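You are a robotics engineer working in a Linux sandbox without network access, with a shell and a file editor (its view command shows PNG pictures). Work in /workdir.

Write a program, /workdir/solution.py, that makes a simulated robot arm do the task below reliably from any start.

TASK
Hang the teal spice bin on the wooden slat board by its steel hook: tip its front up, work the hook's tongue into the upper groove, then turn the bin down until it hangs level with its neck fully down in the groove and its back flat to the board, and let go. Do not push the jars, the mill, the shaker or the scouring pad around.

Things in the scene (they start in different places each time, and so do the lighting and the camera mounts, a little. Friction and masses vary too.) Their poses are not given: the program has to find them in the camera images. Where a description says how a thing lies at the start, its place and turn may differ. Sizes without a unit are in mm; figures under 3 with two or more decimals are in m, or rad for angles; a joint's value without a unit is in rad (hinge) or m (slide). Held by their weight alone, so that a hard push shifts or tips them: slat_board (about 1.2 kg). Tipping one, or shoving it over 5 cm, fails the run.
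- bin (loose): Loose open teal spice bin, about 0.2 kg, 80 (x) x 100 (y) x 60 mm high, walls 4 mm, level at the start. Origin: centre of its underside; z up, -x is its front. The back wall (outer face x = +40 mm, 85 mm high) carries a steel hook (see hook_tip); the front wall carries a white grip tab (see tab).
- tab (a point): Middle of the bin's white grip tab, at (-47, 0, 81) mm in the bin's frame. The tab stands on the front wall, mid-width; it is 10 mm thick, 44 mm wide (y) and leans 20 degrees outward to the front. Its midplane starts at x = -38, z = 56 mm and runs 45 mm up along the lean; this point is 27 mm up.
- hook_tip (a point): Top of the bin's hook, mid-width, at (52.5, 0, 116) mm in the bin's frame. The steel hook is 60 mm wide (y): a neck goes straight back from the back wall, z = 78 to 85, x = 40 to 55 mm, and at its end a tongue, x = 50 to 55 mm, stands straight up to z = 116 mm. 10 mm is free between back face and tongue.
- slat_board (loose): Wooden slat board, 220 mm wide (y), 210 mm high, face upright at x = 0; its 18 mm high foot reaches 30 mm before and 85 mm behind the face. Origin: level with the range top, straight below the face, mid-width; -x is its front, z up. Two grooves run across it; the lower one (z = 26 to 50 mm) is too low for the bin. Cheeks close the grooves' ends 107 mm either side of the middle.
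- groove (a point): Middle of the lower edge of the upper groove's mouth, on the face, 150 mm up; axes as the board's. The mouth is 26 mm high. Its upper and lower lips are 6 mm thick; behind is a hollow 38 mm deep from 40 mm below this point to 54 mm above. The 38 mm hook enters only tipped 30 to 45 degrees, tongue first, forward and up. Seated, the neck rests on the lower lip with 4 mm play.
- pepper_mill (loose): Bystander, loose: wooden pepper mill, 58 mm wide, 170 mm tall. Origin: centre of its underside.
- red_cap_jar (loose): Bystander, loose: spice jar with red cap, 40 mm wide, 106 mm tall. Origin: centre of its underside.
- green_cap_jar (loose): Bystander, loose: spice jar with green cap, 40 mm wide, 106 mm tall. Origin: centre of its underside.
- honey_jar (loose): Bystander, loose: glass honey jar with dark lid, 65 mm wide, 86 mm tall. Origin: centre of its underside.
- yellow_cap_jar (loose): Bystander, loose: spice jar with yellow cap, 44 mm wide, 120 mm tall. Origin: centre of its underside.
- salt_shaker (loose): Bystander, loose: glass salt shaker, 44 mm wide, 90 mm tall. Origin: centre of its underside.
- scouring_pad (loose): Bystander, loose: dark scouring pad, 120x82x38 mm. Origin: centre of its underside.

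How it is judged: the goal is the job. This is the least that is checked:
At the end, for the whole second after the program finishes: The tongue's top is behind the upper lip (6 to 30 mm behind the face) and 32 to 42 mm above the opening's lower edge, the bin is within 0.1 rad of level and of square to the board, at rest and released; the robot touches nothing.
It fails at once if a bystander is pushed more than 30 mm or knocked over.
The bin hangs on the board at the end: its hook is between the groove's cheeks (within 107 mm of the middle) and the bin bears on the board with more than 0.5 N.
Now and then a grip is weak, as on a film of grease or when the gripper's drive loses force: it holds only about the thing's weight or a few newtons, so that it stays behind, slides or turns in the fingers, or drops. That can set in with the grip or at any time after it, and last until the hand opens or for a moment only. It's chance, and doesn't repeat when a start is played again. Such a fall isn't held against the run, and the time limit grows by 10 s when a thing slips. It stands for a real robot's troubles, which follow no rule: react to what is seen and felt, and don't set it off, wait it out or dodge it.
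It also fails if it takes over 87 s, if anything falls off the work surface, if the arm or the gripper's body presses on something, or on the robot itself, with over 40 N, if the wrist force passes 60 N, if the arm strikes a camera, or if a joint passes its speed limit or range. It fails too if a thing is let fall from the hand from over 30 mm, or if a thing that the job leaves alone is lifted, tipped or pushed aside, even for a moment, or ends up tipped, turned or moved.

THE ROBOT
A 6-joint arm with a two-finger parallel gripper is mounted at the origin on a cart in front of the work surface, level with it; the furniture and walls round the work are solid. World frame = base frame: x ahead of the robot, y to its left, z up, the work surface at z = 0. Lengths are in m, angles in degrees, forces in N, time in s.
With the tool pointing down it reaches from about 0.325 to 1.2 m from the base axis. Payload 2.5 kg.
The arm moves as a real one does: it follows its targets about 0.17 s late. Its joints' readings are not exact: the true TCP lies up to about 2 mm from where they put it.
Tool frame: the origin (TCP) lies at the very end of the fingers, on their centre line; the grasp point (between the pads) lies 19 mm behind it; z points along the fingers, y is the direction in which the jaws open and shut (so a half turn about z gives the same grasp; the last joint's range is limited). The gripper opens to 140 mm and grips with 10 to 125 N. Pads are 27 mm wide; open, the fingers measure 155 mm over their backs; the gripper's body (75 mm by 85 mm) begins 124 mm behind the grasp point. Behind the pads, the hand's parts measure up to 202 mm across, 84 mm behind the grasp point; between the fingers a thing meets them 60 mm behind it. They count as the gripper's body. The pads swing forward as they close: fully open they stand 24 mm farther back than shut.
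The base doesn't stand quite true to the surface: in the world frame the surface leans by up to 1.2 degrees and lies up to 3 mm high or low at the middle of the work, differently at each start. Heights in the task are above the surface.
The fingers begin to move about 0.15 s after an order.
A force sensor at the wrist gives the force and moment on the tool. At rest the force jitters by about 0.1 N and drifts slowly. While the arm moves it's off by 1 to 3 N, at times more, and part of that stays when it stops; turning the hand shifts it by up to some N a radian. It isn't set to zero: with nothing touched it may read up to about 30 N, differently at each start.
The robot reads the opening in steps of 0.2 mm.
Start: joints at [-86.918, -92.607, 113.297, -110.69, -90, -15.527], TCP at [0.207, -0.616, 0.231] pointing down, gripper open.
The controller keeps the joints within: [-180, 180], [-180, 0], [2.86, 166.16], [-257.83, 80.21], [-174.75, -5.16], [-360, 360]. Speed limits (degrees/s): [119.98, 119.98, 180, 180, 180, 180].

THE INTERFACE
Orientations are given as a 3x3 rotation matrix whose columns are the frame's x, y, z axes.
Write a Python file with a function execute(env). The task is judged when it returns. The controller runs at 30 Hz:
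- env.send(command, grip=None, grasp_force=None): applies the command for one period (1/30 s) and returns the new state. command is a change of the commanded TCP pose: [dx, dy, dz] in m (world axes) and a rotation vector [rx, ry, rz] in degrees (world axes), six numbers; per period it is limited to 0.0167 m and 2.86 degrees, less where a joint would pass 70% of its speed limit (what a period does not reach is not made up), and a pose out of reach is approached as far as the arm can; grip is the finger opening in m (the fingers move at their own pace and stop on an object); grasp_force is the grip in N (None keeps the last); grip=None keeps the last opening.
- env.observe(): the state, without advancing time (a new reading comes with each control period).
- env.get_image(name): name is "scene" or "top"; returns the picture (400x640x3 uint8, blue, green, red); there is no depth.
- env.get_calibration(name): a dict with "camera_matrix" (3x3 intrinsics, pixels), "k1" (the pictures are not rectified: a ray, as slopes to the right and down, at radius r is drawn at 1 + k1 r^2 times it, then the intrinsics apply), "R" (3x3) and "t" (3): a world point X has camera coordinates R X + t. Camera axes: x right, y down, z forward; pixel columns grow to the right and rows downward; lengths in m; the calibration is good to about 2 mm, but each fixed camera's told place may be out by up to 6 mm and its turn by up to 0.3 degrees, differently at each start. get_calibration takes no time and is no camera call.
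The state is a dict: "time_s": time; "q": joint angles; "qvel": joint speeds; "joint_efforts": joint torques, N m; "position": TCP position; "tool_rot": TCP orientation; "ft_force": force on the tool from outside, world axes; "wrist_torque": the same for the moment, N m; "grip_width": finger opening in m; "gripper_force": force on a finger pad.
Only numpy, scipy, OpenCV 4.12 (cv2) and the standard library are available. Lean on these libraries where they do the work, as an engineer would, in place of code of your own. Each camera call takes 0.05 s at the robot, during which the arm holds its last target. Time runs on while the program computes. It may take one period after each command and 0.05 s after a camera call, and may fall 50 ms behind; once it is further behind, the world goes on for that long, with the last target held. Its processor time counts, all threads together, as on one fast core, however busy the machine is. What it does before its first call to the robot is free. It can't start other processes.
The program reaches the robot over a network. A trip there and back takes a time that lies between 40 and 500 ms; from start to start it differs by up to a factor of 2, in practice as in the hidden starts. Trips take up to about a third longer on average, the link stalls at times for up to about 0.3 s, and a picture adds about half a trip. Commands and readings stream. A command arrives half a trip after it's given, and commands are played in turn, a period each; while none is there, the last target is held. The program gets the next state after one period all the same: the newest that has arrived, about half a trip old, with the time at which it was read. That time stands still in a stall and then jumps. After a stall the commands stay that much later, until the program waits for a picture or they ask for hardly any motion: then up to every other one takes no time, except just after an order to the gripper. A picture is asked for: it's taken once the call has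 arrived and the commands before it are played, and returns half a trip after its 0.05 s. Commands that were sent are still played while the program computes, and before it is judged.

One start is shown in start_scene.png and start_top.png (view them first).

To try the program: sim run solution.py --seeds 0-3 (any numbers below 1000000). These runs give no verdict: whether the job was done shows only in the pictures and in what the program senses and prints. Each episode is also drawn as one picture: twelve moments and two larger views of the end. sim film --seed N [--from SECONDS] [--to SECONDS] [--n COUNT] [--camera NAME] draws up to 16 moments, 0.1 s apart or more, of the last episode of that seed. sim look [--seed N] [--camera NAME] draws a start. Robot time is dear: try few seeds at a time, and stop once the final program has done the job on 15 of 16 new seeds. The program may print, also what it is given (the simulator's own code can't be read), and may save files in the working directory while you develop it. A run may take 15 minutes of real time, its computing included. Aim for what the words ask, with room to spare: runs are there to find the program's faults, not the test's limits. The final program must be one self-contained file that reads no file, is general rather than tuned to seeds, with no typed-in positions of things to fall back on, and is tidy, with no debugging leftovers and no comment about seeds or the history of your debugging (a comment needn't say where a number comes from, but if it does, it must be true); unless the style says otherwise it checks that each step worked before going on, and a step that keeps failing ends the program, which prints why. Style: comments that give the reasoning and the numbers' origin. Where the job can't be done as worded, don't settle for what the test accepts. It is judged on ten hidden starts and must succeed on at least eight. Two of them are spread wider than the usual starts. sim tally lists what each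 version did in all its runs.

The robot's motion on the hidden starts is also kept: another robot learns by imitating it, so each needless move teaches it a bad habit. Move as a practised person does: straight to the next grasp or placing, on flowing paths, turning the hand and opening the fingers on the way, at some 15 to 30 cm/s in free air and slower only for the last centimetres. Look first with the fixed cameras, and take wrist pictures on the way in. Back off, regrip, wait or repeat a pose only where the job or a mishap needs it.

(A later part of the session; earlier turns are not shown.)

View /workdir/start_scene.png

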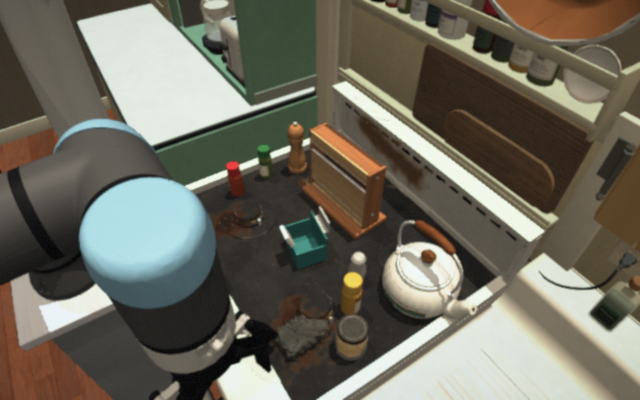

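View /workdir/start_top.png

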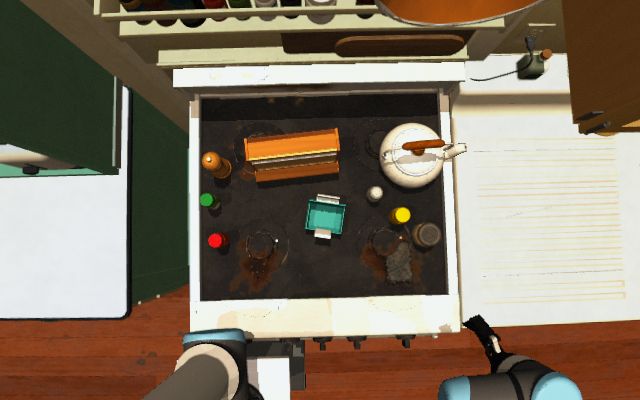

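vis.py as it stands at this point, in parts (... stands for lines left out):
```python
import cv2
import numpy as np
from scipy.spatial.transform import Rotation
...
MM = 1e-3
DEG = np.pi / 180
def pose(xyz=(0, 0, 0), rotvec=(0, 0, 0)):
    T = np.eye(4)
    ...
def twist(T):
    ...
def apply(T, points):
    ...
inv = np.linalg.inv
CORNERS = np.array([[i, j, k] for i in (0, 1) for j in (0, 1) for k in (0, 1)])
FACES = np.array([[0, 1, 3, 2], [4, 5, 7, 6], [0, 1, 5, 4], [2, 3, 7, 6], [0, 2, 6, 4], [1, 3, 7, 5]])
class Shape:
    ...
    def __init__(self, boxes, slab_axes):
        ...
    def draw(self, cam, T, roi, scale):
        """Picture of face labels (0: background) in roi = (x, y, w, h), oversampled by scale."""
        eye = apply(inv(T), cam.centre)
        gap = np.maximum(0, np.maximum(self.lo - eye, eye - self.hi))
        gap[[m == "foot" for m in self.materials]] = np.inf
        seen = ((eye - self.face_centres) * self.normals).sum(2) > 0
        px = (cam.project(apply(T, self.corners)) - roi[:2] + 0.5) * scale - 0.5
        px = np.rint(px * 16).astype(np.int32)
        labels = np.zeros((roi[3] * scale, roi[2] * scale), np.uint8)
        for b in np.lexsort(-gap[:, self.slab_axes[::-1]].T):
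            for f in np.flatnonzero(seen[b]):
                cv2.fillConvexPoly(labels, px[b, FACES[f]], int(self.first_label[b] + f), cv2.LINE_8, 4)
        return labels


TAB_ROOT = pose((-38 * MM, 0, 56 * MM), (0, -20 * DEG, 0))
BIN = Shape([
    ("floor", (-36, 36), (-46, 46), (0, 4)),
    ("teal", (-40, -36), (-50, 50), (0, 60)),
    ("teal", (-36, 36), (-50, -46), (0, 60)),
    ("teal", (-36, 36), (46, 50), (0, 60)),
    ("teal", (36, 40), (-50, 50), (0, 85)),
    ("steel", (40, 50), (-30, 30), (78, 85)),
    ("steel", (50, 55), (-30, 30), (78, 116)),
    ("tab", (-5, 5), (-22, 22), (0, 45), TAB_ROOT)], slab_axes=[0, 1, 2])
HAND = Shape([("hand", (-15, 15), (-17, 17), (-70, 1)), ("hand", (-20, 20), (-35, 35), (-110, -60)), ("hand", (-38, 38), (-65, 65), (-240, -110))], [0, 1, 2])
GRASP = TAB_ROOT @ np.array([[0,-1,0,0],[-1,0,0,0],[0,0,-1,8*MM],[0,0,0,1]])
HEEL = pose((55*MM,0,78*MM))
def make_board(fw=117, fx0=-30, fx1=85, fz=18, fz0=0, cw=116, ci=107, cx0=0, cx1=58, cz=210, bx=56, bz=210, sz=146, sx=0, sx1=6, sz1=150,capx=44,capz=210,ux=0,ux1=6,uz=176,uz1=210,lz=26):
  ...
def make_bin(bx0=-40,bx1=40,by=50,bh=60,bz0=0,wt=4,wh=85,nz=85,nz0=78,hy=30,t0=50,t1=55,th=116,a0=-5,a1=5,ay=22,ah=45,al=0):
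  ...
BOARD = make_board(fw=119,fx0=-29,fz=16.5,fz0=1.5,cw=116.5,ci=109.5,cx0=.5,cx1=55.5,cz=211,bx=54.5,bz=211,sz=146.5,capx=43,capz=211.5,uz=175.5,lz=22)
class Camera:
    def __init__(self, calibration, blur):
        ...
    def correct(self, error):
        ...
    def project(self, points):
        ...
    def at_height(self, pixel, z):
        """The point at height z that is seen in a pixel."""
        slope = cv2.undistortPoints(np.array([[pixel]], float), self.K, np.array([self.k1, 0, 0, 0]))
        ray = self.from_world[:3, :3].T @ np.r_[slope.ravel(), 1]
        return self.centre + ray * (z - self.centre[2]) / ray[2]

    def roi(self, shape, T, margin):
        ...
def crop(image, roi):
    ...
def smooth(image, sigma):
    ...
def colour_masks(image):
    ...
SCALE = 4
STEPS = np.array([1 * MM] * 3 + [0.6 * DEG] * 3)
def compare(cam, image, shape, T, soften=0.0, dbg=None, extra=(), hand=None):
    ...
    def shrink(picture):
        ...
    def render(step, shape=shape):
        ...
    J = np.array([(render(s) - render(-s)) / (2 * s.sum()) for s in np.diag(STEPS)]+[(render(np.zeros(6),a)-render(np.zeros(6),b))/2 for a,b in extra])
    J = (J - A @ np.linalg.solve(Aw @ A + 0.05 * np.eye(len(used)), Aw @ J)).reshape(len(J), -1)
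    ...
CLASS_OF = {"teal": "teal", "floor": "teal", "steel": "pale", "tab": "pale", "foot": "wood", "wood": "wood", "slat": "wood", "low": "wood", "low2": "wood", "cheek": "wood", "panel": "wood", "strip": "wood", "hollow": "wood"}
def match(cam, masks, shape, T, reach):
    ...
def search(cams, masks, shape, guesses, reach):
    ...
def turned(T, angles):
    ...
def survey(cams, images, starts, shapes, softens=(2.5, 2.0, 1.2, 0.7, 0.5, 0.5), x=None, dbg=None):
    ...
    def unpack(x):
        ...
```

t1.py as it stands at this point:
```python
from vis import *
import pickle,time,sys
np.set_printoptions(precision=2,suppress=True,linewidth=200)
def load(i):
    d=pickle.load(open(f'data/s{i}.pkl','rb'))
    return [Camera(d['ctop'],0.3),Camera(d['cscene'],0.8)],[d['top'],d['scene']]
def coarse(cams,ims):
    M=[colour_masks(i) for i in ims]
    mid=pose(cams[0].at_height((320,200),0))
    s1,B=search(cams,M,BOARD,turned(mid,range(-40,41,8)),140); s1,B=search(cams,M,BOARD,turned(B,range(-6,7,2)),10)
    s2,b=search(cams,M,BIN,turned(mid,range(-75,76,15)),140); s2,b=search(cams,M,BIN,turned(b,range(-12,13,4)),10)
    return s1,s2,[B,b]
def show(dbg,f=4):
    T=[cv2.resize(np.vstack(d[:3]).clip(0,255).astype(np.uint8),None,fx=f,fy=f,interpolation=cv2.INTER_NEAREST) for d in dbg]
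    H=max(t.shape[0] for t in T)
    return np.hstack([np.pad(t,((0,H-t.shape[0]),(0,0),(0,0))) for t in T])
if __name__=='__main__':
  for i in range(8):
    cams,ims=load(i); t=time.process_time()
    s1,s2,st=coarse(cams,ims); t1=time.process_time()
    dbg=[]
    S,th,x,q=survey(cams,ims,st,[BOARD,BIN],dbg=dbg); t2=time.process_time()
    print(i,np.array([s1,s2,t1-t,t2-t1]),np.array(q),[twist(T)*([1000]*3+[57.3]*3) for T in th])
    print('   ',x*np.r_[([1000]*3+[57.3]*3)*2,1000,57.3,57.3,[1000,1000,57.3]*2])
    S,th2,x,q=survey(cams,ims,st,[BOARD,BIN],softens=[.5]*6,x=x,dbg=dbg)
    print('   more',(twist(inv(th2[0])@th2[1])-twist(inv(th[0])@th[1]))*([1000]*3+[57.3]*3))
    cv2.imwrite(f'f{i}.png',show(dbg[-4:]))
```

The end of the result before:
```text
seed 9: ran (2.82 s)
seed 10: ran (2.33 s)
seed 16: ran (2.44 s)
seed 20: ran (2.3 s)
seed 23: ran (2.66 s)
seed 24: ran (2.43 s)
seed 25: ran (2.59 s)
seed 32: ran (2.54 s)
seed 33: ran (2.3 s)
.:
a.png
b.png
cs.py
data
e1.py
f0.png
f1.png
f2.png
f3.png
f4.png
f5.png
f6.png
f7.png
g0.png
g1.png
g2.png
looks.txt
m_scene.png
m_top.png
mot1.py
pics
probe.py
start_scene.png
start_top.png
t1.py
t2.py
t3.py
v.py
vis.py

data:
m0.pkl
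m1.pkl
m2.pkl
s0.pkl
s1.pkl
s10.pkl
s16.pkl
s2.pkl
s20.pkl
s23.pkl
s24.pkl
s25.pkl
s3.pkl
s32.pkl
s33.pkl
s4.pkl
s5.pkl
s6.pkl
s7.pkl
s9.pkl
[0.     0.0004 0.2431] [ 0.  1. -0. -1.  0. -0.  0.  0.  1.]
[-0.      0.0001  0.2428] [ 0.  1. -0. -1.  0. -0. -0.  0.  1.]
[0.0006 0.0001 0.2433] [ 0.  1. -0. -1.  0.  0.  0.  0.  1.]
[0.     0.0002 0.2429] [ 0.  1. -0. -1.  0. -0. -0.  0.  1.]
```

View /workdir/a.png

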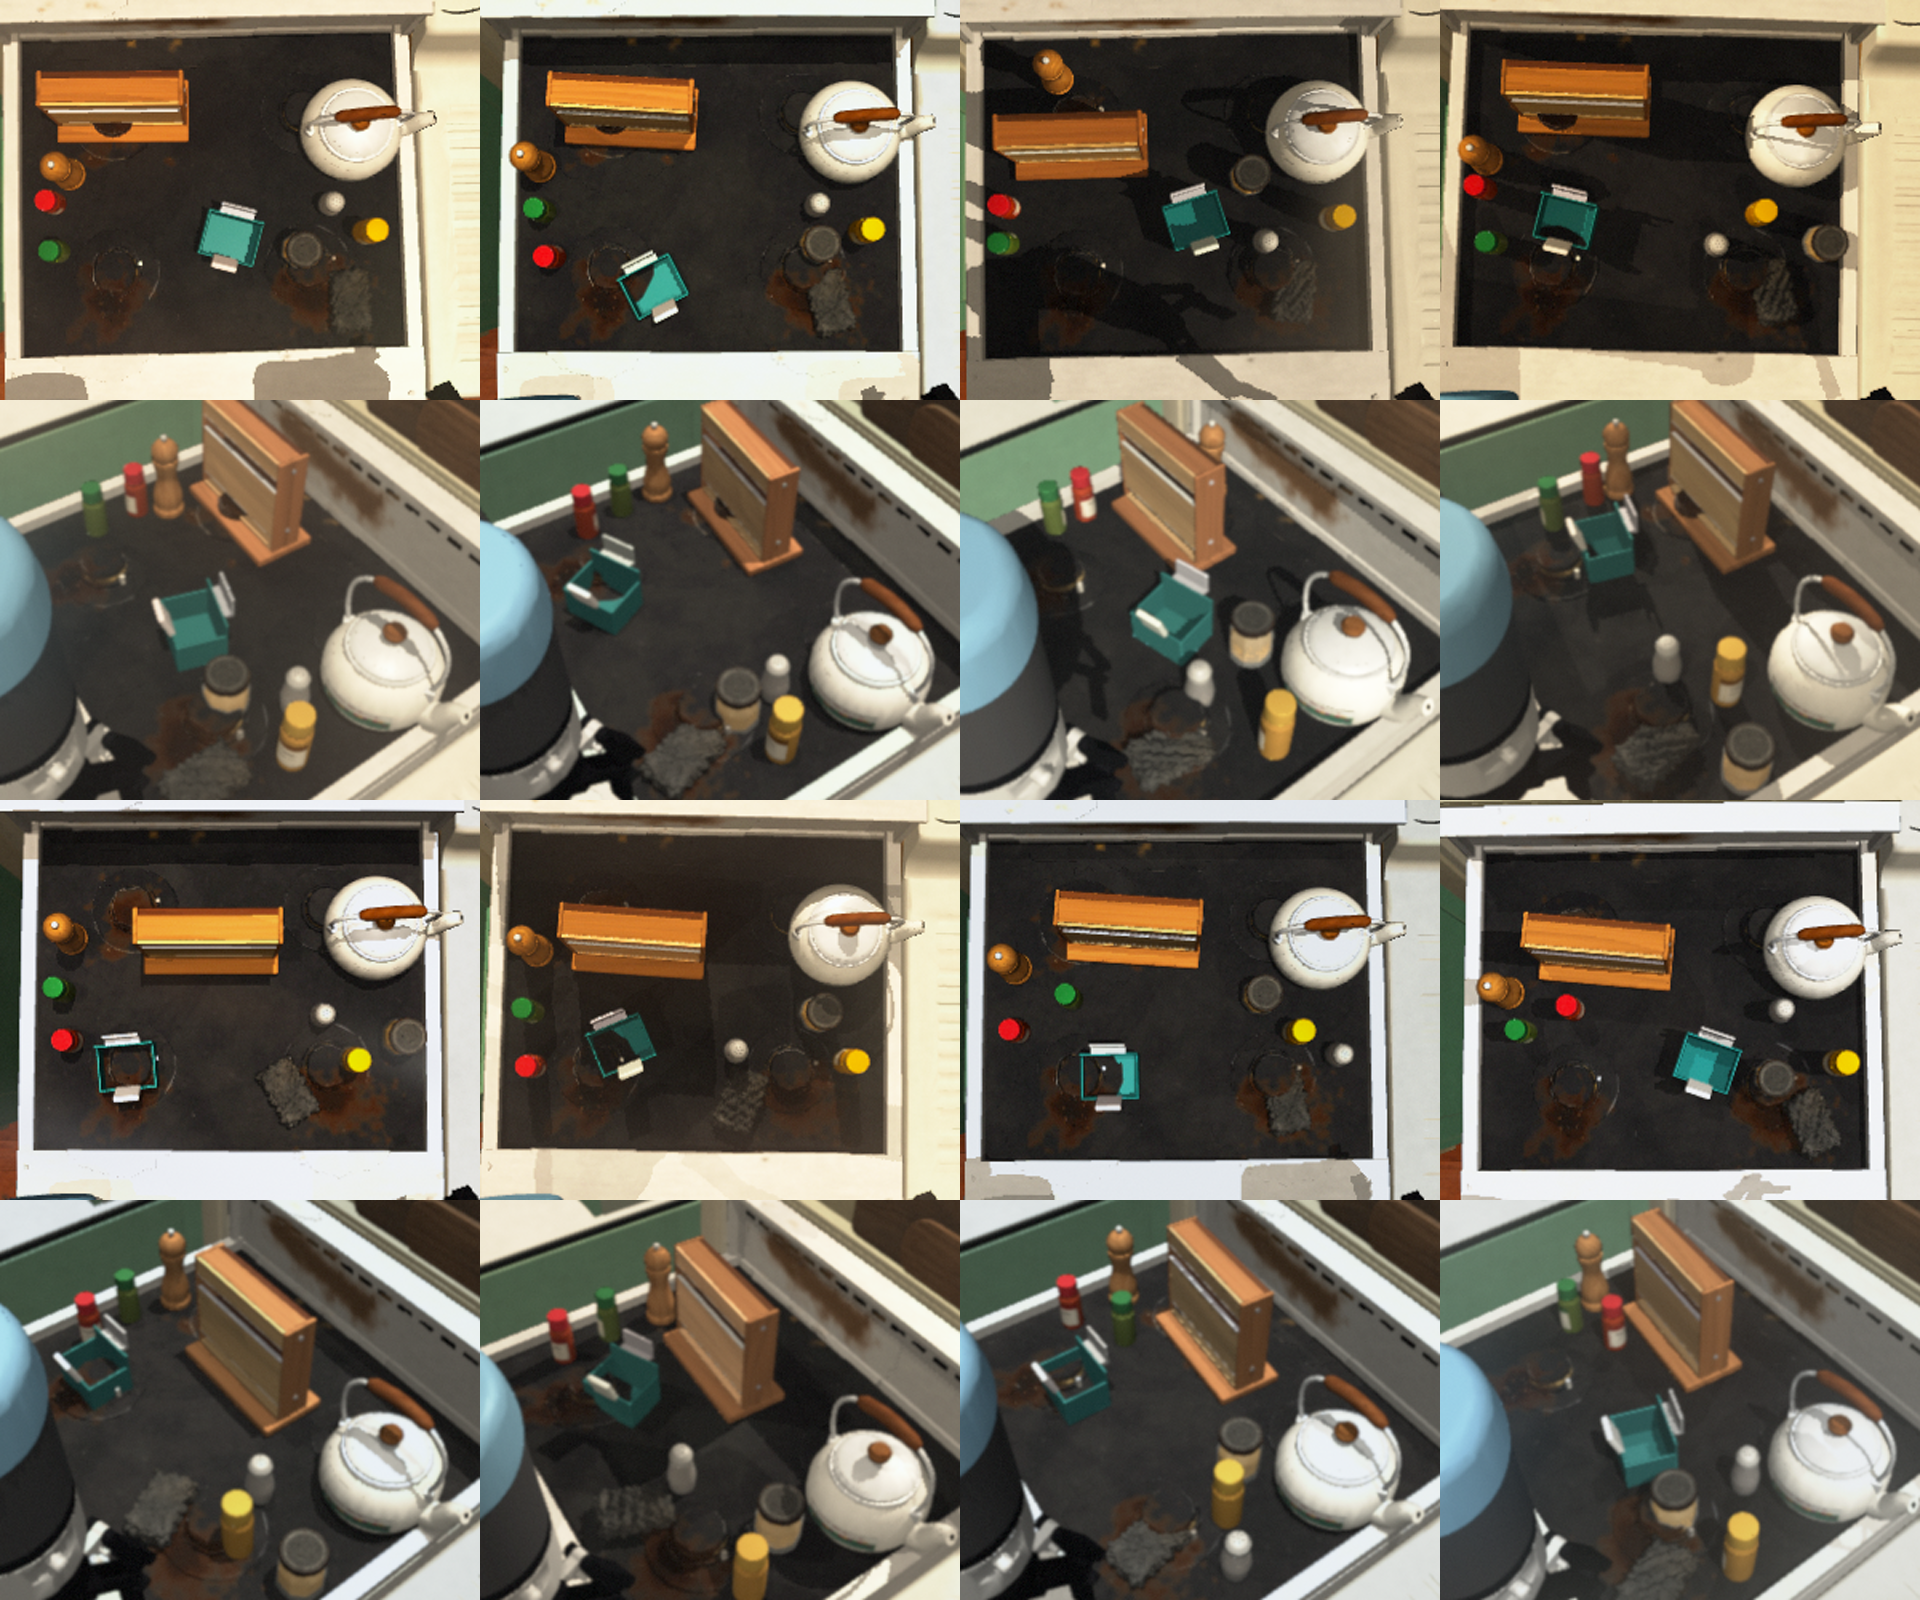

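```bash
cd /workdir; mkdir -p dev; mv t1.py t2.py t3.py vis.py mot1.py e1.py fk.py f?.png g?.png m_*.png looks.txt dev/
cat > p1.py <<'E'
"""Hang the teal spice bin on the slat board.

The hook passes the groove's mouth with 4 mm to spare, while each camera may be out by 6 mm.
So the bin is measured against the board in the same pictures, where that error cancels:

1. Both cameras: fit box models of board and bin, and find the bystanders.
2. Grip the tab; a top picture, taken as the fingers settle, shows how the bin sits in the hand.
3. Carry it round the bystanders, tipping it; a scene picture gives the last correction.
4. Thread the tongue in, turn the bin level, lower it until the lip is felt, let go, look.

After a slip or a jam the bin is set down or found where it fell, stood up if need be,
and taken again.  Lengths are in m and angles in rad unless marked with MM or DEG.
"""
from itertools import product

import cv2
import numpy as np
from numpy.linalg import inv, norm, solve
from scipy.ndimage import convolve1d
from scipy.spatial.transform import Rotation

cv2.setNumThreads(1)  # processor time counts, and the pictures are too small to gain from threads
MM = 1e-3
DEG = np.pi / 180
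PERIOD = 1 / 30


class Mishap(Exception):
    """A step did not work; the job may be taken up again from a fresh look."""


# ------------------------------------------------------------------ poses (4x4 matrices)

def pose(xyz=(0, 0, 0), rotvec=(0, 0, 0)):
    T = np.eye(4)
    T[:3, :3] = cv2.Rodrigues(np.array(rotvec, float))[0]
    T[:3, 3] = xyz
    return T


def twist(T):
    """Translation and rotation vector of a pose, six numbers."""
    return np.r_[T[:3, 3], Rotation.from_matrix(T[:3, :3]).as_rotvec()]


def apply(T, points):
    return np.asarray(points) @ T[:3, :3].T + T[:3, 3]


def turned(T, angle):
    """T turned about the vertical through its origin."""
    return pose(T[:3, 3], (0, 0, angle)) @ pose(-T[:3, 3]) @ T


def twist_jacobian(poses_of, x):
    """How the poses poses_of(x) move, in their own frames, with each number in x."""
    nudged = np.array([poses_of(x + d) for d in 1e-6 * np.eye(len(x))])
    change = (inv(poses_of(x)) @ nudged - np.eye(4)) / 1e-6
    return change[..., [0, 1, 2, 2, 0, 1], [3, 3, 3, 1, 2, 0]]


# ------------------------------------------------------------------ shapes

CORNERS = np.array(list(product((0, 1), repeat=3)))
FACES = np.array([[0, 1, 3, 2], [4, 5, 7, 6], [0, 1, 5, 4], [2, 3, 7, 6], [0, 2, 6, 4], [1, 3, 7, 5]])


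class Shape:
    """A thing made of boxes, each (material, x range, y range, z range in mm[, frame])."""

    def __init__(self, boxes, slab_axes=(0, 1, 2)):
        corners, points = [], []
        for box in boxes:
            ranges = np.array(box[1:4]) * MM
            frame = box[4] if len(box) > 4 else np.eye(4)
            corners.append(apply(frame, ranges[[0, 1, 2], CORNERS]))
            grid = [np.linspace(a, b, int((b - a) / (25 * MM)) + 2) for a, b in ranges]
            points.append(apply(frame, list(product(*grid))))
        self.corners, self.points = np.array(corners), np.vstack(points)
        self.lo, self.hi = self.corners.min(1), self.corners.max(1)
        self.middle = (self.lo.min(0) + self.hi.max(0)) / 2
        self.face_centres = self.corners[:, FACES].mean(2)
        self.normals = self.face_centres - self.corners.mean(1)[:, None]
        self.slab_axes = list(slab_axes)
        self.materials = np.array([box[0] for box in boxes])
        # Faces of one material that look the same way are lit alike, so they share a label.
        names, index = np.unique(self.materials, return_inverse=True)
        self.first_label = 1 + 6 * index
        self.label_material = ["", *np.repeat(names, 6)]

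    def draw(self, cam, T, roi, scale):
        """Picture of face labels (0: background) in roi = (x, y, w, h), oversampled by scale."""
        eye = apply(inv(T), cam.centre)
        facing = ((eye - self.face_centres) * self.normals).sum(2) > 0
        pixels = (cam.project(apply(T, self.corners)) - roi[:2] + 0.5) * scale - 0.5
        pixels = np.rint(pixels * 16).astype(np.int32)
        labels = np.zeros((roi[3] * scale, roi[2] * scale), np.uint8)
        # The boxes lie in slabs, so painting far slabs first hides what should be hidden.
        gap = np.maximum(0, np.maximum(self.lo - eye, eye - self.hi))
        gap[self.materials == "foot"] = np.inf
        for b in np.lexsort(-gap[:, self.slab_axes[::-1]].T):
            for f in np.flatnonzero(facing[b]):
                cv2.fillConvexPoly(labels, pixels[b, FACES[f]], int(self.first_label[b] + f), shift=4)
        return labels


# Sizes from the task, drawn in by about half a millimetre where the pictures show them so.
TAB_ROOT = pose((-38 * MM, 0, 56 * MM), (0, -20 * DEG, 0))
BIN = Shape([
    ("floor", (-36.3, 36.1), (-46.3, 46.3), (0.4, 4)),
    ("wall", (-39.5, -36.3), (-49.5, 49.5), (0.4, 60)),
    ("wall", (-36.3, 36.1), (-49.5, -46.3), (0.4, 60)),
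    ("wall", (-36.3, 36.1), (46.3, 49.5), (0.4, 60)),
    ("wall", (36.1, 39.3), (-49.5, 49.5), (0.4, 85)),
    ("hook", (39.3, 50.2), (-29.6, 29.6), (78.4, 85)),
    ("hook", (50.2, 54.6), (-29.6, 29.6), (78.4, 115.7)),
    ("tab", (-4.5, 4.7), (-21.5, 21.5), (2, 44.7), TAB_ROOT)])
# What the task leaves out (cheeks, cap, back panel, foot width, the metal strip on the lower
# lip) was measured by fitting this model to pictures of the board.
BOARD = Shape([
    ("foot", (-29, 85), (-119, 119), (1.5, 16.5)),
    ("cheek", (0.5, 55.5), (-116.5, -109.5), (16.5, 211)),
    ("cheek", (0.5, 55.5), (109.5, 116.5), (16.5, 211)),
    ("cap", (6, 43), (-109.5, 109.5), (204, 211.5)),
    ("panel", (43, 54.5), (-109.5, 109.5), (16.5, 211)),
    ("core", (6, 43), (-109.5, 109.5), (16.5, 110)),
    ("slat", (0, 6), (-109.5, 109.5), (175.5, 210)),
    ("strip", (0, 6), (-109.5, 109.5), (146.5, 150)),
    ("slat", (0, 6), (-109.5, 109.5), (50, 146.5)),
    ("low groove", (0, 6), (-109.5, 109.5), (22, 50)),
    ("sill", (0, 6), (-109.5, 109.5), (16.5, 22))], slab_axes=(1, 0, 2))
COLOUR_OF = {**dict.fromkeys(BOARD.materials, "wood"),
             "wall": "teal", "floor": "teal", "hook": "pale", "tab": "pale", "": ""}


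def hand_shape(opening):
    """Envelope of fingers, linkage and body in the tool frame: 202 mm across when fully open."""
    finger, linkage = opening / MM / 2 + 12, 63 + 0.27 * opening / MM
    return Shape([("hand", (-15, 15), (-finger, 12 - finger), (-65, 0)),
                  ("hand", (-15, 15), (finger - 12, finger), (-65, 0)),
                  ("hand", (-20, 20), (-finger - 19, finger + 19), (-105, -65)),
                  ("hand", (-20, 20), (-linkage, linkage), (-170, -105)),
                  ("hand", (-43, 43), (-43, 43), (-240, -143))])


SHUT_HAND = hand_shape(10 * MM)
PADS = pose((0, 0, -19 * MM))  # the grasp point in the tool frame
# The grasp point on the tab, in the bin's frame: fingers down along the lean, jaws across it.
ON_TAB = TAB_ROOT @ np.array([[0, -1, 0, 0], [-1, 0, 0, 0], [0, 0, -1, 27 * MM], [0, 0, 0, 1]])
TAB_GRASP = ON_TAB @ inv(PADS)
HEEL = pose((55 * MM, 0, 78 * MM))  # the hook's outer corner, between neck and tongue


# ------------------------------------------------------------------ cameras

def crop(image, roi):
    return image[roi[1]:roi[1] + roi[3], roi[0]:roi[0] + roi[2]]


def smooth(image, sigma):
    return cv2.GaussianBlur(image.astype(np.float32), (0, 0), sigma)


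class Camera:
    """A fixed camera and its latest picture."""

    BLUR = {"top": 0.3, "scene": 0.8}  # pixels, measured on edges in the pictures

    def __init__(self, name, calibration):
        self.name, self.blur = name, self.BLUR[name]
        self.K, self.k1 = np.asarray(calibration["camera_matrix"], float), calibration["k1"]
        self.told = pose(calibration["t"])
        self.told[:3, :3] = calibration["R"]
        self.correct(np.zeros(6))

    def correct(self, error):
        self.from_world = pose(error[:3], error[3:]) @ self.told
        self.centre = inv(self.from_world)[:3, 3]

    def take(self, image):
        self.image = image
        h, s, v = cv2.split(cv2.cvtColor(image, cv2.COLOR_BGR2HSV))
        self.masks = {"teal": (h > 68) & (h < 98) & (s > 80) & (v > 30),
                      "pale": (s < 90) & (v > 95),
                      "wood": (h > 4) & (h < 24) & (s > 80) & (v > 75),
                      "red": ((h < 5) | (h > 170)) & (s > 140) & (v > 80),
                      "green": (h > 45) & (h < 74) & (s > 110) & (v > 55),
                      "yellow": (h > 18) & (h < 35) & (s > 130) & (v > 120),
                      "grey": (s < 90) & (v > 45) & (v < 125)}

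    def project(self, points):
        p = apply(self.from_world, points)
        slope = p[..., :2] / p[..., 2:]
        slope = slope * (1 + self.k1 * (slope ** 2).sum(-1, keepdims=True))
        return slope * self.K[[0, 1], [0, 1]] + self.K[:2, 2]

    def at_height(self, pixel, z):
        """The point at height z that is seen in a pixel."""
        slope = cv2.undistortPoints(np.array([[pixel]], float), self.K, np.array([self.k1, 0, 0, 0]))
        ray = self.from_world[:3, :3].T @ np.r_[slope.ravel(), 1]
        return self.centre + ray * (z - self.centre[2]) / ray[2]

    def roi(self, shape, T, margin):
        pixels = self.project(apply(T, shape.corners.reshape(-1, 3)))
        size = np.array(self.image.shape[1::-1])
        lo = np.clip(np.floor(pixels.min(0)) - margin, 0, size - 8).astype(int)
        hi = np.clip(np.ceil(pixels.max(0)) + margin, lo + 8, size).astype(int)
        return np.r_[lo, hi - lo]


# ------------------------------------------------------------------ rough search, by colour

def match(cam, shape, T, reach):
    """Slide the thing's colour pattern up to reach pixels: (overlap 0..1, best shift)."""
    colours = np.array([COLOUR_OF[m] for m in shape.label_material])
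    # A burner under the bin shows through its floor, so the floor counts for less.
    worth = np.array([{"": 0, "floor": 0.3}.get(m, 1) for m in shape.label_material], np.float32)
    roi, window = cam.roi(shape, T, 4), cam.roi(shape, T, 4 + reach)
    labels = shape.draw(cam, T, roi, 2)
    inside = (labels > 0).astype(np.uint8)
    rim = cv2.dilate(inside, np.ones((13, 13), np.uint8)) - inside
    score = 0
    for colour in np.unique(colours[1:]):
        pattern = (worth * (colours == colour))[labels] - np.float32(0.5) * rim
        pattern = cv2.resize(pattern, tuple(roi[2:]), interpolation=cv2.INTER_AREA)
        score = score + cv2.matchTemplate(smooth(crop(cam.masks[colour], window), 0.7), pattern, cv2.TM_CCORR)
    _, best, _, at = cv2.minMaxLoc(score)
    return 4 * best / max(worth[labels].sum(), 400), at + window[:2] - roi[:2]


def search(cams, shape, guesses, reach):
    """The guessed poses, each slid to where the top camera sees the thing: (score, pose), best first."""
    top, scene = cams
    found = []
    for T in guesses:
        score, shift = match(top, shape, T, reach)
        middle = apply(T, shape.middle)
        T = pose(top.at_height(top.project(middle) + shift, middle[2]) - middle) @ T
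        found.append(((score + match(scene, shape, T, 8)[0]) / 2, T))
    return sorted(found, key=lambda f: -f[0])


def find_standing(cams, shape, name):
    """Rough pose of a thing that stands on the surface with its front to the robot's side."""
    middle = pose(cams[0].at_height(cams[0].K[:2, 2], 0))
    _, T = search(cams, shape, [turned(middle, a * DEG) for a in range(-84, 85, 12)], 150)[0]
    score, T = search(cams, shape, [turned(T, a * DEG) for a in range(-9, 10, 3)], 8)[0]
    if score < 0.3:
        raise Mishap(f"the {name} is not to be seen")
    return T


# ------------------------------------------------------------------ fine fit, by render and compare

OVERSAMPLE = 4
PROBES = np.diag([1 * MM] * 3 + [0.7 * DEG] * 3)  # each moves an edge by about half a pixel
SOFTENING = (2.5, 1.8, 1.2, 0.8, 0.5, 0.5)  # blur per round, pixels: wide to catch, narrow to settle
PIXEL_NOISE = 40  # grey levels; far above the sensor's, as neighbouring pixels err together


def compare(cam, shape, T, soften, hand=None):
    """Normal equations (H, g) for the twist of T that best explains the picture.

    Walls and tongue are under two pixels thick, too thin to find their edges one by one.
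    So the model is drawn and blurred like the picture, with the face colours as unknowns.
    """
    roi = cam.roi(shape, T, 9)
    w, h = roi[2:]
    sigma = np.hypot(cam.blur, soften)
    seen = smooth(crop(cam.image, roi), soften)
    labels = shape.draw(cam, T, roi, OVERSAMPLE)
    used = np.flatnonzero(cv2.calcHist([labels], [0], None, [256], [0, 256]))
    cover = np.array([smooth(cv2.resize(cv2.compare(labels, int(k), cv2.CMP_EQ), (w, h),
                                        interpolation=cv2.INTER_AREA), sigma) for k in used]) / 255
    edges = cv2.dilate((cover.max(0) < 0.9).astype(np.uint8), np.ones((3, 3), np.uint8)) > 0
    in_view = np.ones((h, w), bool)
    if hand is not None:
        in_view = smooth(SHUT_HAND.draw(cam, hand, roi, 1) > 0, sigma) < 0.1
    edges &= in_view

    # A face takes its colour from its unmixed pixels nearby, which follows shadows and
    # background.  Where it has none (share = 1) one fitted colour for the whole face stands in.
    colour, share = np.zeros((len(used), h, w, 3), np.float32), np.ones_like(cover)
    for k, pure in enumerate((cover > 0.96) & in_view):
        if pure.any():
            support = smooth(pure, 1.3 + soften) + 0.003
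            colour[k] = smooth(seen * pure[..., None], 1.3 + soften) / support[..., None]
            share[k] = 0.003 / support
    A = (cover[:, edges] * share[:, edges]).T
    unexplained = seen[edges] - (cover[:, edges, None] * colour[:, edges]).sum(0)
    weight = np.ones(len(A), np.float32)
    for _ in range(3):
        fit = solve((A.T * weight) @ A + 0.05 * np.eye(len(used)), A.T * weight)
        plain = np.clip(80 + fit @ (unexplained - 80 * A.sum(1, keepdims=True)), 0, 255)
        residual = unexplained - A @ plain
        weight = 1 / (1 + (residual ** 2).mean(1) / 12 ** 2)

    def change(probe):
        """The change of the drawn edge pixels per unit of one twist component."""
        ahead, back = (shape.draw(cam, T @ pose(p[:3], p[3:]), roi, OVERSAMPLE) for p in (probe, -probe))
        rows, cols = np.divmod(np.flatnonzero(ahead != back), w * OVERSAMPLE)
        y, x = rows // OVERSAMPLE, cols // OVERSAMPLE
        pair = np.array([ahead[rows, cols], back[rows, cols]])
        k = np.searchsorted(used, pair).clip(max=len(used) - 1)
        shades = colour[k, y, x] + share[k, y, x, None] * plain[k]
        picture = np.zeros((h, w, 3))
        np.add.at(picture, (y, x), (shades[0] - shades[1]) * (used[k] == pair).all(0)[:, None])
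        return smooth(picture, sigma)[edges] / (2 * probe.sum() * OVERSAMPLE ** 2)

    J = np.array([change(probe) for probe in PROBES])
    J = (J - A @ (fit @ J)).reshape(6, -1)  # less what other face colours would explain as well
    Jw = J * np.repeat(weight, 3) / PIXEL_NOISE ** 2
    H, g = Jw @ J.T, Jw @ residual.ravel()
    # Apparent size is a poor measure of distance: drop what is said along the line of sight.
    sight = np.r_[apply(inv(T), cam.centre) - shape.middle, 0, 0, 0]
    along = H @ sight / (sight @ H @ sight + 1e-9)
    return H - np.outer(along, H @ sight), g - along * (g @ sight)


def sees(cam, shape, T, reach=6):
    """Whether enough of the thing shows to be worth a fit; the arm may be in the way."""
    return match(cam, shape, T, reach)[0] > 0.35


def survey(cams):
    """Poses of board and bin on one leaning surface; also makes the two cameras agree on them."""
    shapes = (BOARD, BIN)
    rough = find_standing(cams, BOARD, "board"), find_standing(cams, BIN, "bin")
    middle = pose((rough[0][:3, 3] + rough[1][:3, 3]) / 2)
    # Unknowns: two camera errors, the surface's height and lean (spread: half the task's
    # bounds), and each thing's place and turn (free).
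    spread = np.r_[([3 * MM] * 3 + [0.15 * DEG] * 3) * 2, 1.5 * MM, 0.6 * DEG, 0.6 * DEG, [0.1, 0.1, 1] * 2]

    def things(x):
        surface = middle @ pose((0, 0, x[12]), (x[13], x[14], 0)) @ inv(middle)
        return [surface @ T @ pose((*d[:2], 0), (0, 0, d[2])) for T, d in zip(rough, x[15:].reshape(2, 3))]

    def in_cameras(x):
        frames = [pose(e[:3], e[3:]) @ cam.told for cam, e in zip(cams, x[:12].reshape(2, 6))]
        return np.array(frames)[:, None] @ np.array(things(x))

    views = [(c, t) for c, t in product((0, 1), repeat=2) if sees(cams[c], shapes[t], rough[t])]
    x = np.zeros(len(spread))
    for soften in SOFTENING:
        D, poses = twist_jacobian(in_cameras, x), things(x)
        H, g = np.diag(spread ** -2), -x / spread ** 2
        for c, t in views:
            Hv, gv = compare(cams[c], shapes[t], poses[t], soften)
            H, g = H + D[:, c, t] @ Hv @ D[:, c, t].T, g + D[:, c, t] @ gv
        x = x + solve(H, g)
        for cam, error in zip(cams, x[:12].reshape(2, 6)):
            cam.correct(error)
    return things(x)


def refine(cams, shape, pose_of, prior, covariance, hand=None):
    """Update the numbers that place one thing by the pictures: (numbers, their covariance)."""
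    x, trust = prior, inv(covariance)
    for soften in SOFTENING:
        D = twist_jacobian(pose_of, x)
        H, g = trust, trust @ (prior - x)
        for cam in cams:
            Hv, gv = compare(cam, shape, pose_of(x), soften, hand)
            H, g = H + D @ Hv @ D.T, g + D @ gv
        x = x + solve(H, g)
    return x, inv(H)


def refit(cams, shape, T, spread):
    """T refined about the thing's middle, within spread (a twist), by the cameras that see it."""
    def pose_of(x):
        return T @ pose(shape.middle + x[:3], x[3:]) @ pose(-shape.middle)

    cams = [cam for cam in cams if sees(cam, shape, T)]
    return pose_of(refine(cams, shape, pose_of, np.zeros(6), np.diag(np.square(spread)))[0])


# ------------------------------------------------------------------ bystanders

# (colour, radius and height of the round top that is looked for; radius and height kept clear
# of) in mm.  The last two are the task's, but for the kettle, which is sized from the pictures.
BYSTANDERS = {"mill": ("wood", 22, 145, 29, 170),
              "red jar": ("red", 19, 103, 20, 106),
              "green jar": ("green", 19, 103, 20, 106),
              "yellow jar": ("yellow", 21, 117, 22, 120),
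              "shaker": ("pale", 17, 82, 22, 90),
              "honey jar": ("grey", 29, 86, 33, 86),
              "kettle": ("pale", 85, 75, 105, 220)}


def find_bystanders(cams, board, bin_pose):
    """Rows (x, y, radius, height): for each, the place where both cameras best show its top."""
    steps = np.arange(-0.42, 0.42, 4 * MM)
    places = np.dstack(np.meshgrid(steps[30:-30], steps)).reshape(-1, 2)
    places = places + cams[0].at_height(cams[0].K[:2, 2], 0)[:2]
    whole = np.r_[0, 0, cams[0].image.shape[1::-1]]
    free = [(BOARD.draw(c, board, whole, 1) | BIN.draw(c, bin_pose, whole, 1)) == 0 for c in cams]

    def spot(c, places, colour, radius, z):
        """How much more of a colour lies within radius of the places than round about."""
        cam, points = cams[c], np.c_[places, np.full(len(places), z)]
        r = cam.K[0, 0] * radius / norm(board[:3, 3] + (0, 0, z) - cam.centre)
        mask = (cam.masks[colour] & free[c]).astype(np.float32)
        inner, outer = (cv2.blur(mask, (int(k * r) | 1,) * 2) for k in (1.7, 3))
        u, v = np.clip(np.rint(cam.project(points)), 0, whole[2:] - 1).astype(int).T
        return smooth(inner - outer, 1)[v, u]

    found = []
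    for name, (colour, *sizes) in BYSTANDERS.items():
        top_radius, top_height, radius, height = np.array(sizes) * MM
        score = spot(0, places, colour, top_radius, top_height)
        likely = score >= min(0.03, score.max())
        near = places[likely]
        score = score[likely] + 0.5 * spot(1, near, colour, top_radius, top_height)
        if name == "honey jar":  # its lid is as grey as the pad; the honey under it is not
            score += 1.5 * spot(1, near, "wood", 22 * MM, 12 * MM)
        found.append((*near[score.argmax()], radius, height))
    return np.array(found)
E
cat > t1.py <<'E'
from p1 import *
import pickle,time,sys
np.set_printoptions(precision=2,suppress=True,linewidth=220)
U=np.array([1000]*3+[57.3]*3)
T=[]
for i in (0,1,2,3,4,5,6,7,9,10,16,20,23,24,25,32,33):
    d=pickle.load(open(f'data/s{i}.pkl','rb')); t=time.process_time()
    cams=[Camera(n,d['c'+n]) for n in ('top','scene')]
    for c in cams: c.take(d[c.name])
    B,b=survey(cams); t1=time.process_time(); O=find_bystanders(cams,B,b); t2=time.process_time()
    print(i,np.array([t1-t,t2-t1]),np.array([match(c,s,P,2)[0] for c in cams for s,P in ((BOARD,B),(BIN,b))]),twist(B)*U,twist(b)*U)
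    print('     free',twist(inv(B)@refit(cams,BOARD,B,[.01]*3+[.1]*3))*U,twist(inv(b)@refit(cams,BIN,b,[.01]*3+[.1]*3))*U)
    im=cv2.resize(d['top'],None,fx=1.3,fy=1.3)
    for (x,y,r,h),n in zip(O,BYSTANDERS):
        a=np.linspace(0,6.3,30); p=cams[0].project(np.c_[x+r*np.cos(a),y+r*np.sin(a),0*a+BYSTANDERS[n][2]*MM])*1.3
        cv2.polylines(im,[np.rint(p).astype(np.int32)],1,(255,0,255)); cv2.putText(im,n[0],tuple(p[0].astype(int)),0,.5,(255,255,0))
    T.append(im[100:400,235:615])
T+=[T[0]*0]*3
cv2.imwrite('a.png',np.vstack([np.hstack(T[i:i+5]) for i in range(0,20,5)]))
E
OPENBLAS_NUM_THREADS=1 python3 t1.py
```

View /workdir/a.png

```text
0 [0.76 0.09] [0.9  0.81 0.08 0.82] [1022.32   -8.27   12.56    0.28   -2.54   -0.16] [ 507.37 -177.69  -11.07    0.17   -2.55    4.6 ]
     free [ 1.91  2.59  0.04  1.13 -0.69  0.28] [-4.21 -0.68  0.12 -0.44  2.67  0.6 ]
1 [1.11 0.07] [0.93 0.84 0.91 0.89] [ 709.57 -129.71   -0.66    0.3     0.44   10.35] [ 539.29 -176.68    0.51    0.22    0.48   -8.4 ]
     free [ 1.92  0.3   0.14  0.12 -0.58  0.03] [-2.51  0.04  0.17  0.11  1.55  0.37]
2 [0.73 0.04] [0.91 0.87 0.89 0.89] [ 673.19 -125.92    2.4     1.09   -1.06    9.79] [ 564.51 -288.92   -2.79    1.42   -0.6   -32.7 ]
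     free [ 1.19  0.23 -0.71  0.03 -0.36  0.02] [-1.25 -0.9   0.17 -0.7   0.83  0.07]
3 [0.48 0.04] [0.87 0.84 0.02 0.84] [1009.5    -9.91    7.28    0.31   -1.72    0.36] [554.78 -72.78  -6.73   0.54  -1.67 -15.19]
     free [ 9.83  7.01  0.65  3.17 -3.14  1.1 ] [-1.02 -0.37 -0.06 -0.41  0.66  0.09]
4 [0.69 0.04] [0.86 0.63 0.91 0.66] [ 706.95 -135.67   -1.73   -0.26    0.97   -9.62] [ 452.17 -143.89    2.68   -0.33    0.95  -17.7 ]
     free [-0.37 -0.23  0.43 -0.04  0.07 -0.01] [ 0.4   0.12 -0.48 -0.   -0.29 -0.02]
5 [0.74 0.05] [0.85 0.87 0.87 0.9 ] [ 684.73 -226.31    0.5     0.97    0.11   -4.89] [ 460.13 -297.79   -0.44    0.95    0.24  -20.28]
     free [-0.25 -0.48  0.35 -0.1   0.02 -0.02] [ 0.03  0.28 -0.08  0.21  0.01 -0.02]
6 [0.72 0.04] [0.9  0.86 0.9  0.75] [ 706.7  -211.28   -0.51   -0.01    0.99   -2.76] [ 582.61 -265.46    1.63    0.01    0.99   -0.5 ]
     free [ 0.4   0.05  0.19  0.03 -0.14  0.  ] [-1.97  0.52 -0.58  0.37  1.36  0.27]
7 [0.83 0.04] [0.87 0.8  0.8  0.79] [ 665.11 -222.31   -0.26    1.     -0.38   -6.25] [ 553.4  -113.87    0.75    0.94   -0.51    9.31]
     free [ 0.19  0.4   0.21  0.16 -0.06  0.04] [-0.23 -0.08 -0.36 -0.15  0.26  0.07]
9 [0.73 0.04] [0.9  0.84 0.86 0.85] [ 686.27 -218.43   -0.73   -0.38    0.88   -9.76] [ 591.79 -144.74    0.37   -0.32    0.9    -1.55]
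     free [ 0.14  0.02 -0.25 -0.01 -0.03  0.01] [-1.36 -0.33 -0.54 -0.35  1.    0.14]
10 [0.69 0.04] [0.9  0.86 0.41 0.87] [1018.4     0.35   10.91   -0.01   -2.41   -0.43] [ 529.1  -281.82   -9.63    0.33   -2.4   -16.29]
     free [ 3.55  2.68 -0.7   0.37 -1.22  0.12] [-5.08 -0.38  1.09 -0.16  2.94  0.21]
16 [0.7  0.04] [0.8  0.77 0.89 0.79] [ 717.67 -123.     -0.94   -0.57    0.41   -3.48] [ 435.11 -168.96    1.59   -0.45    0.55   27.19]
     free [ 0.21  0.15  0.13  0.05 -0.07  0.02] [-1.01  0.06  0.01  0.14  0.64  0.1 ]
20 [0.61 0.04] [0.57 0.87 0.68 0.92] [ 703.89 -104.26    0.67   -0.14   -1.3   -51.45] [ 551.94 -305.87    0.18   -0.82   -0.97   16.89]
     free [ 6.46  0.82 17.15  3.58 -0.98  0.4 ] [-1.04  0.03 -0.01  0.02  0.66  0.01]
23 [0.68 0.04] [0.87 0.79 0.88 0.86] [ 735.12 -135.15    1.06   -0.51   -0.47   -0.76] [ 544.25 -111.65   -0.71   -0.47   -0.52  -12.1 ]
     free [ 1.91  0.15  0.03 -0.02 -0.59 -0.01] [-0.93 -0.12 -0.11 -0.1   0.6   0.16]
24 [0.71 0.04] [0.79 0.48 0.86 0.68] [ 654.67 -224.33    0.26    0.7    -0.68    0.34] [460.95 -80.7   -0.27   0.66  -0.71   5.59]
     free [ 0.41  0.15 -0.35  0.03 -0.13  0.  ] [-0.39  0.76 -0.45  0.56  0.37  0.05]
25 [0.7  0.04] [0.93 0.66 0.91 0.83] [ 658.9  -159.91   -1.76   -0.27    0.96   -2.98] [ 500.98 -136.42    0.8    -0.04    1.     24.18]
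     free [ 0.55  0.26 -0.29  0.07 -0.16  0.02] [-0.84  0.43 -0.2   0.33  0.5   0.12]
32 [0.7  0.04] [0.76 0.62 0.86 0.71] [ 696.68 -178.38    0.41    0.06   -0.4    -3.96] [ 465.35 -139.56   -1.16    0.04   -0.4     0.66]
     free [-0.14 -0.05  0.11 -0.    0.04 -0.01] [-0.08  0.24 -0.23  0.21  0.06  0.04]
33 [0.69 0.04] [0.85 0.87 0.9  0.83] [ 678.18 -145.67   -2.26   -0.25    1.12   -5.72] [ 505.42 -326.71    1.74   -0.38    1.08  -19.32]
     free [-0.19 -0.12  0.31 -0.02  0.05 -0.  ] [-0.98  0.56 -0.29  0.4   0.61  0.11]
```

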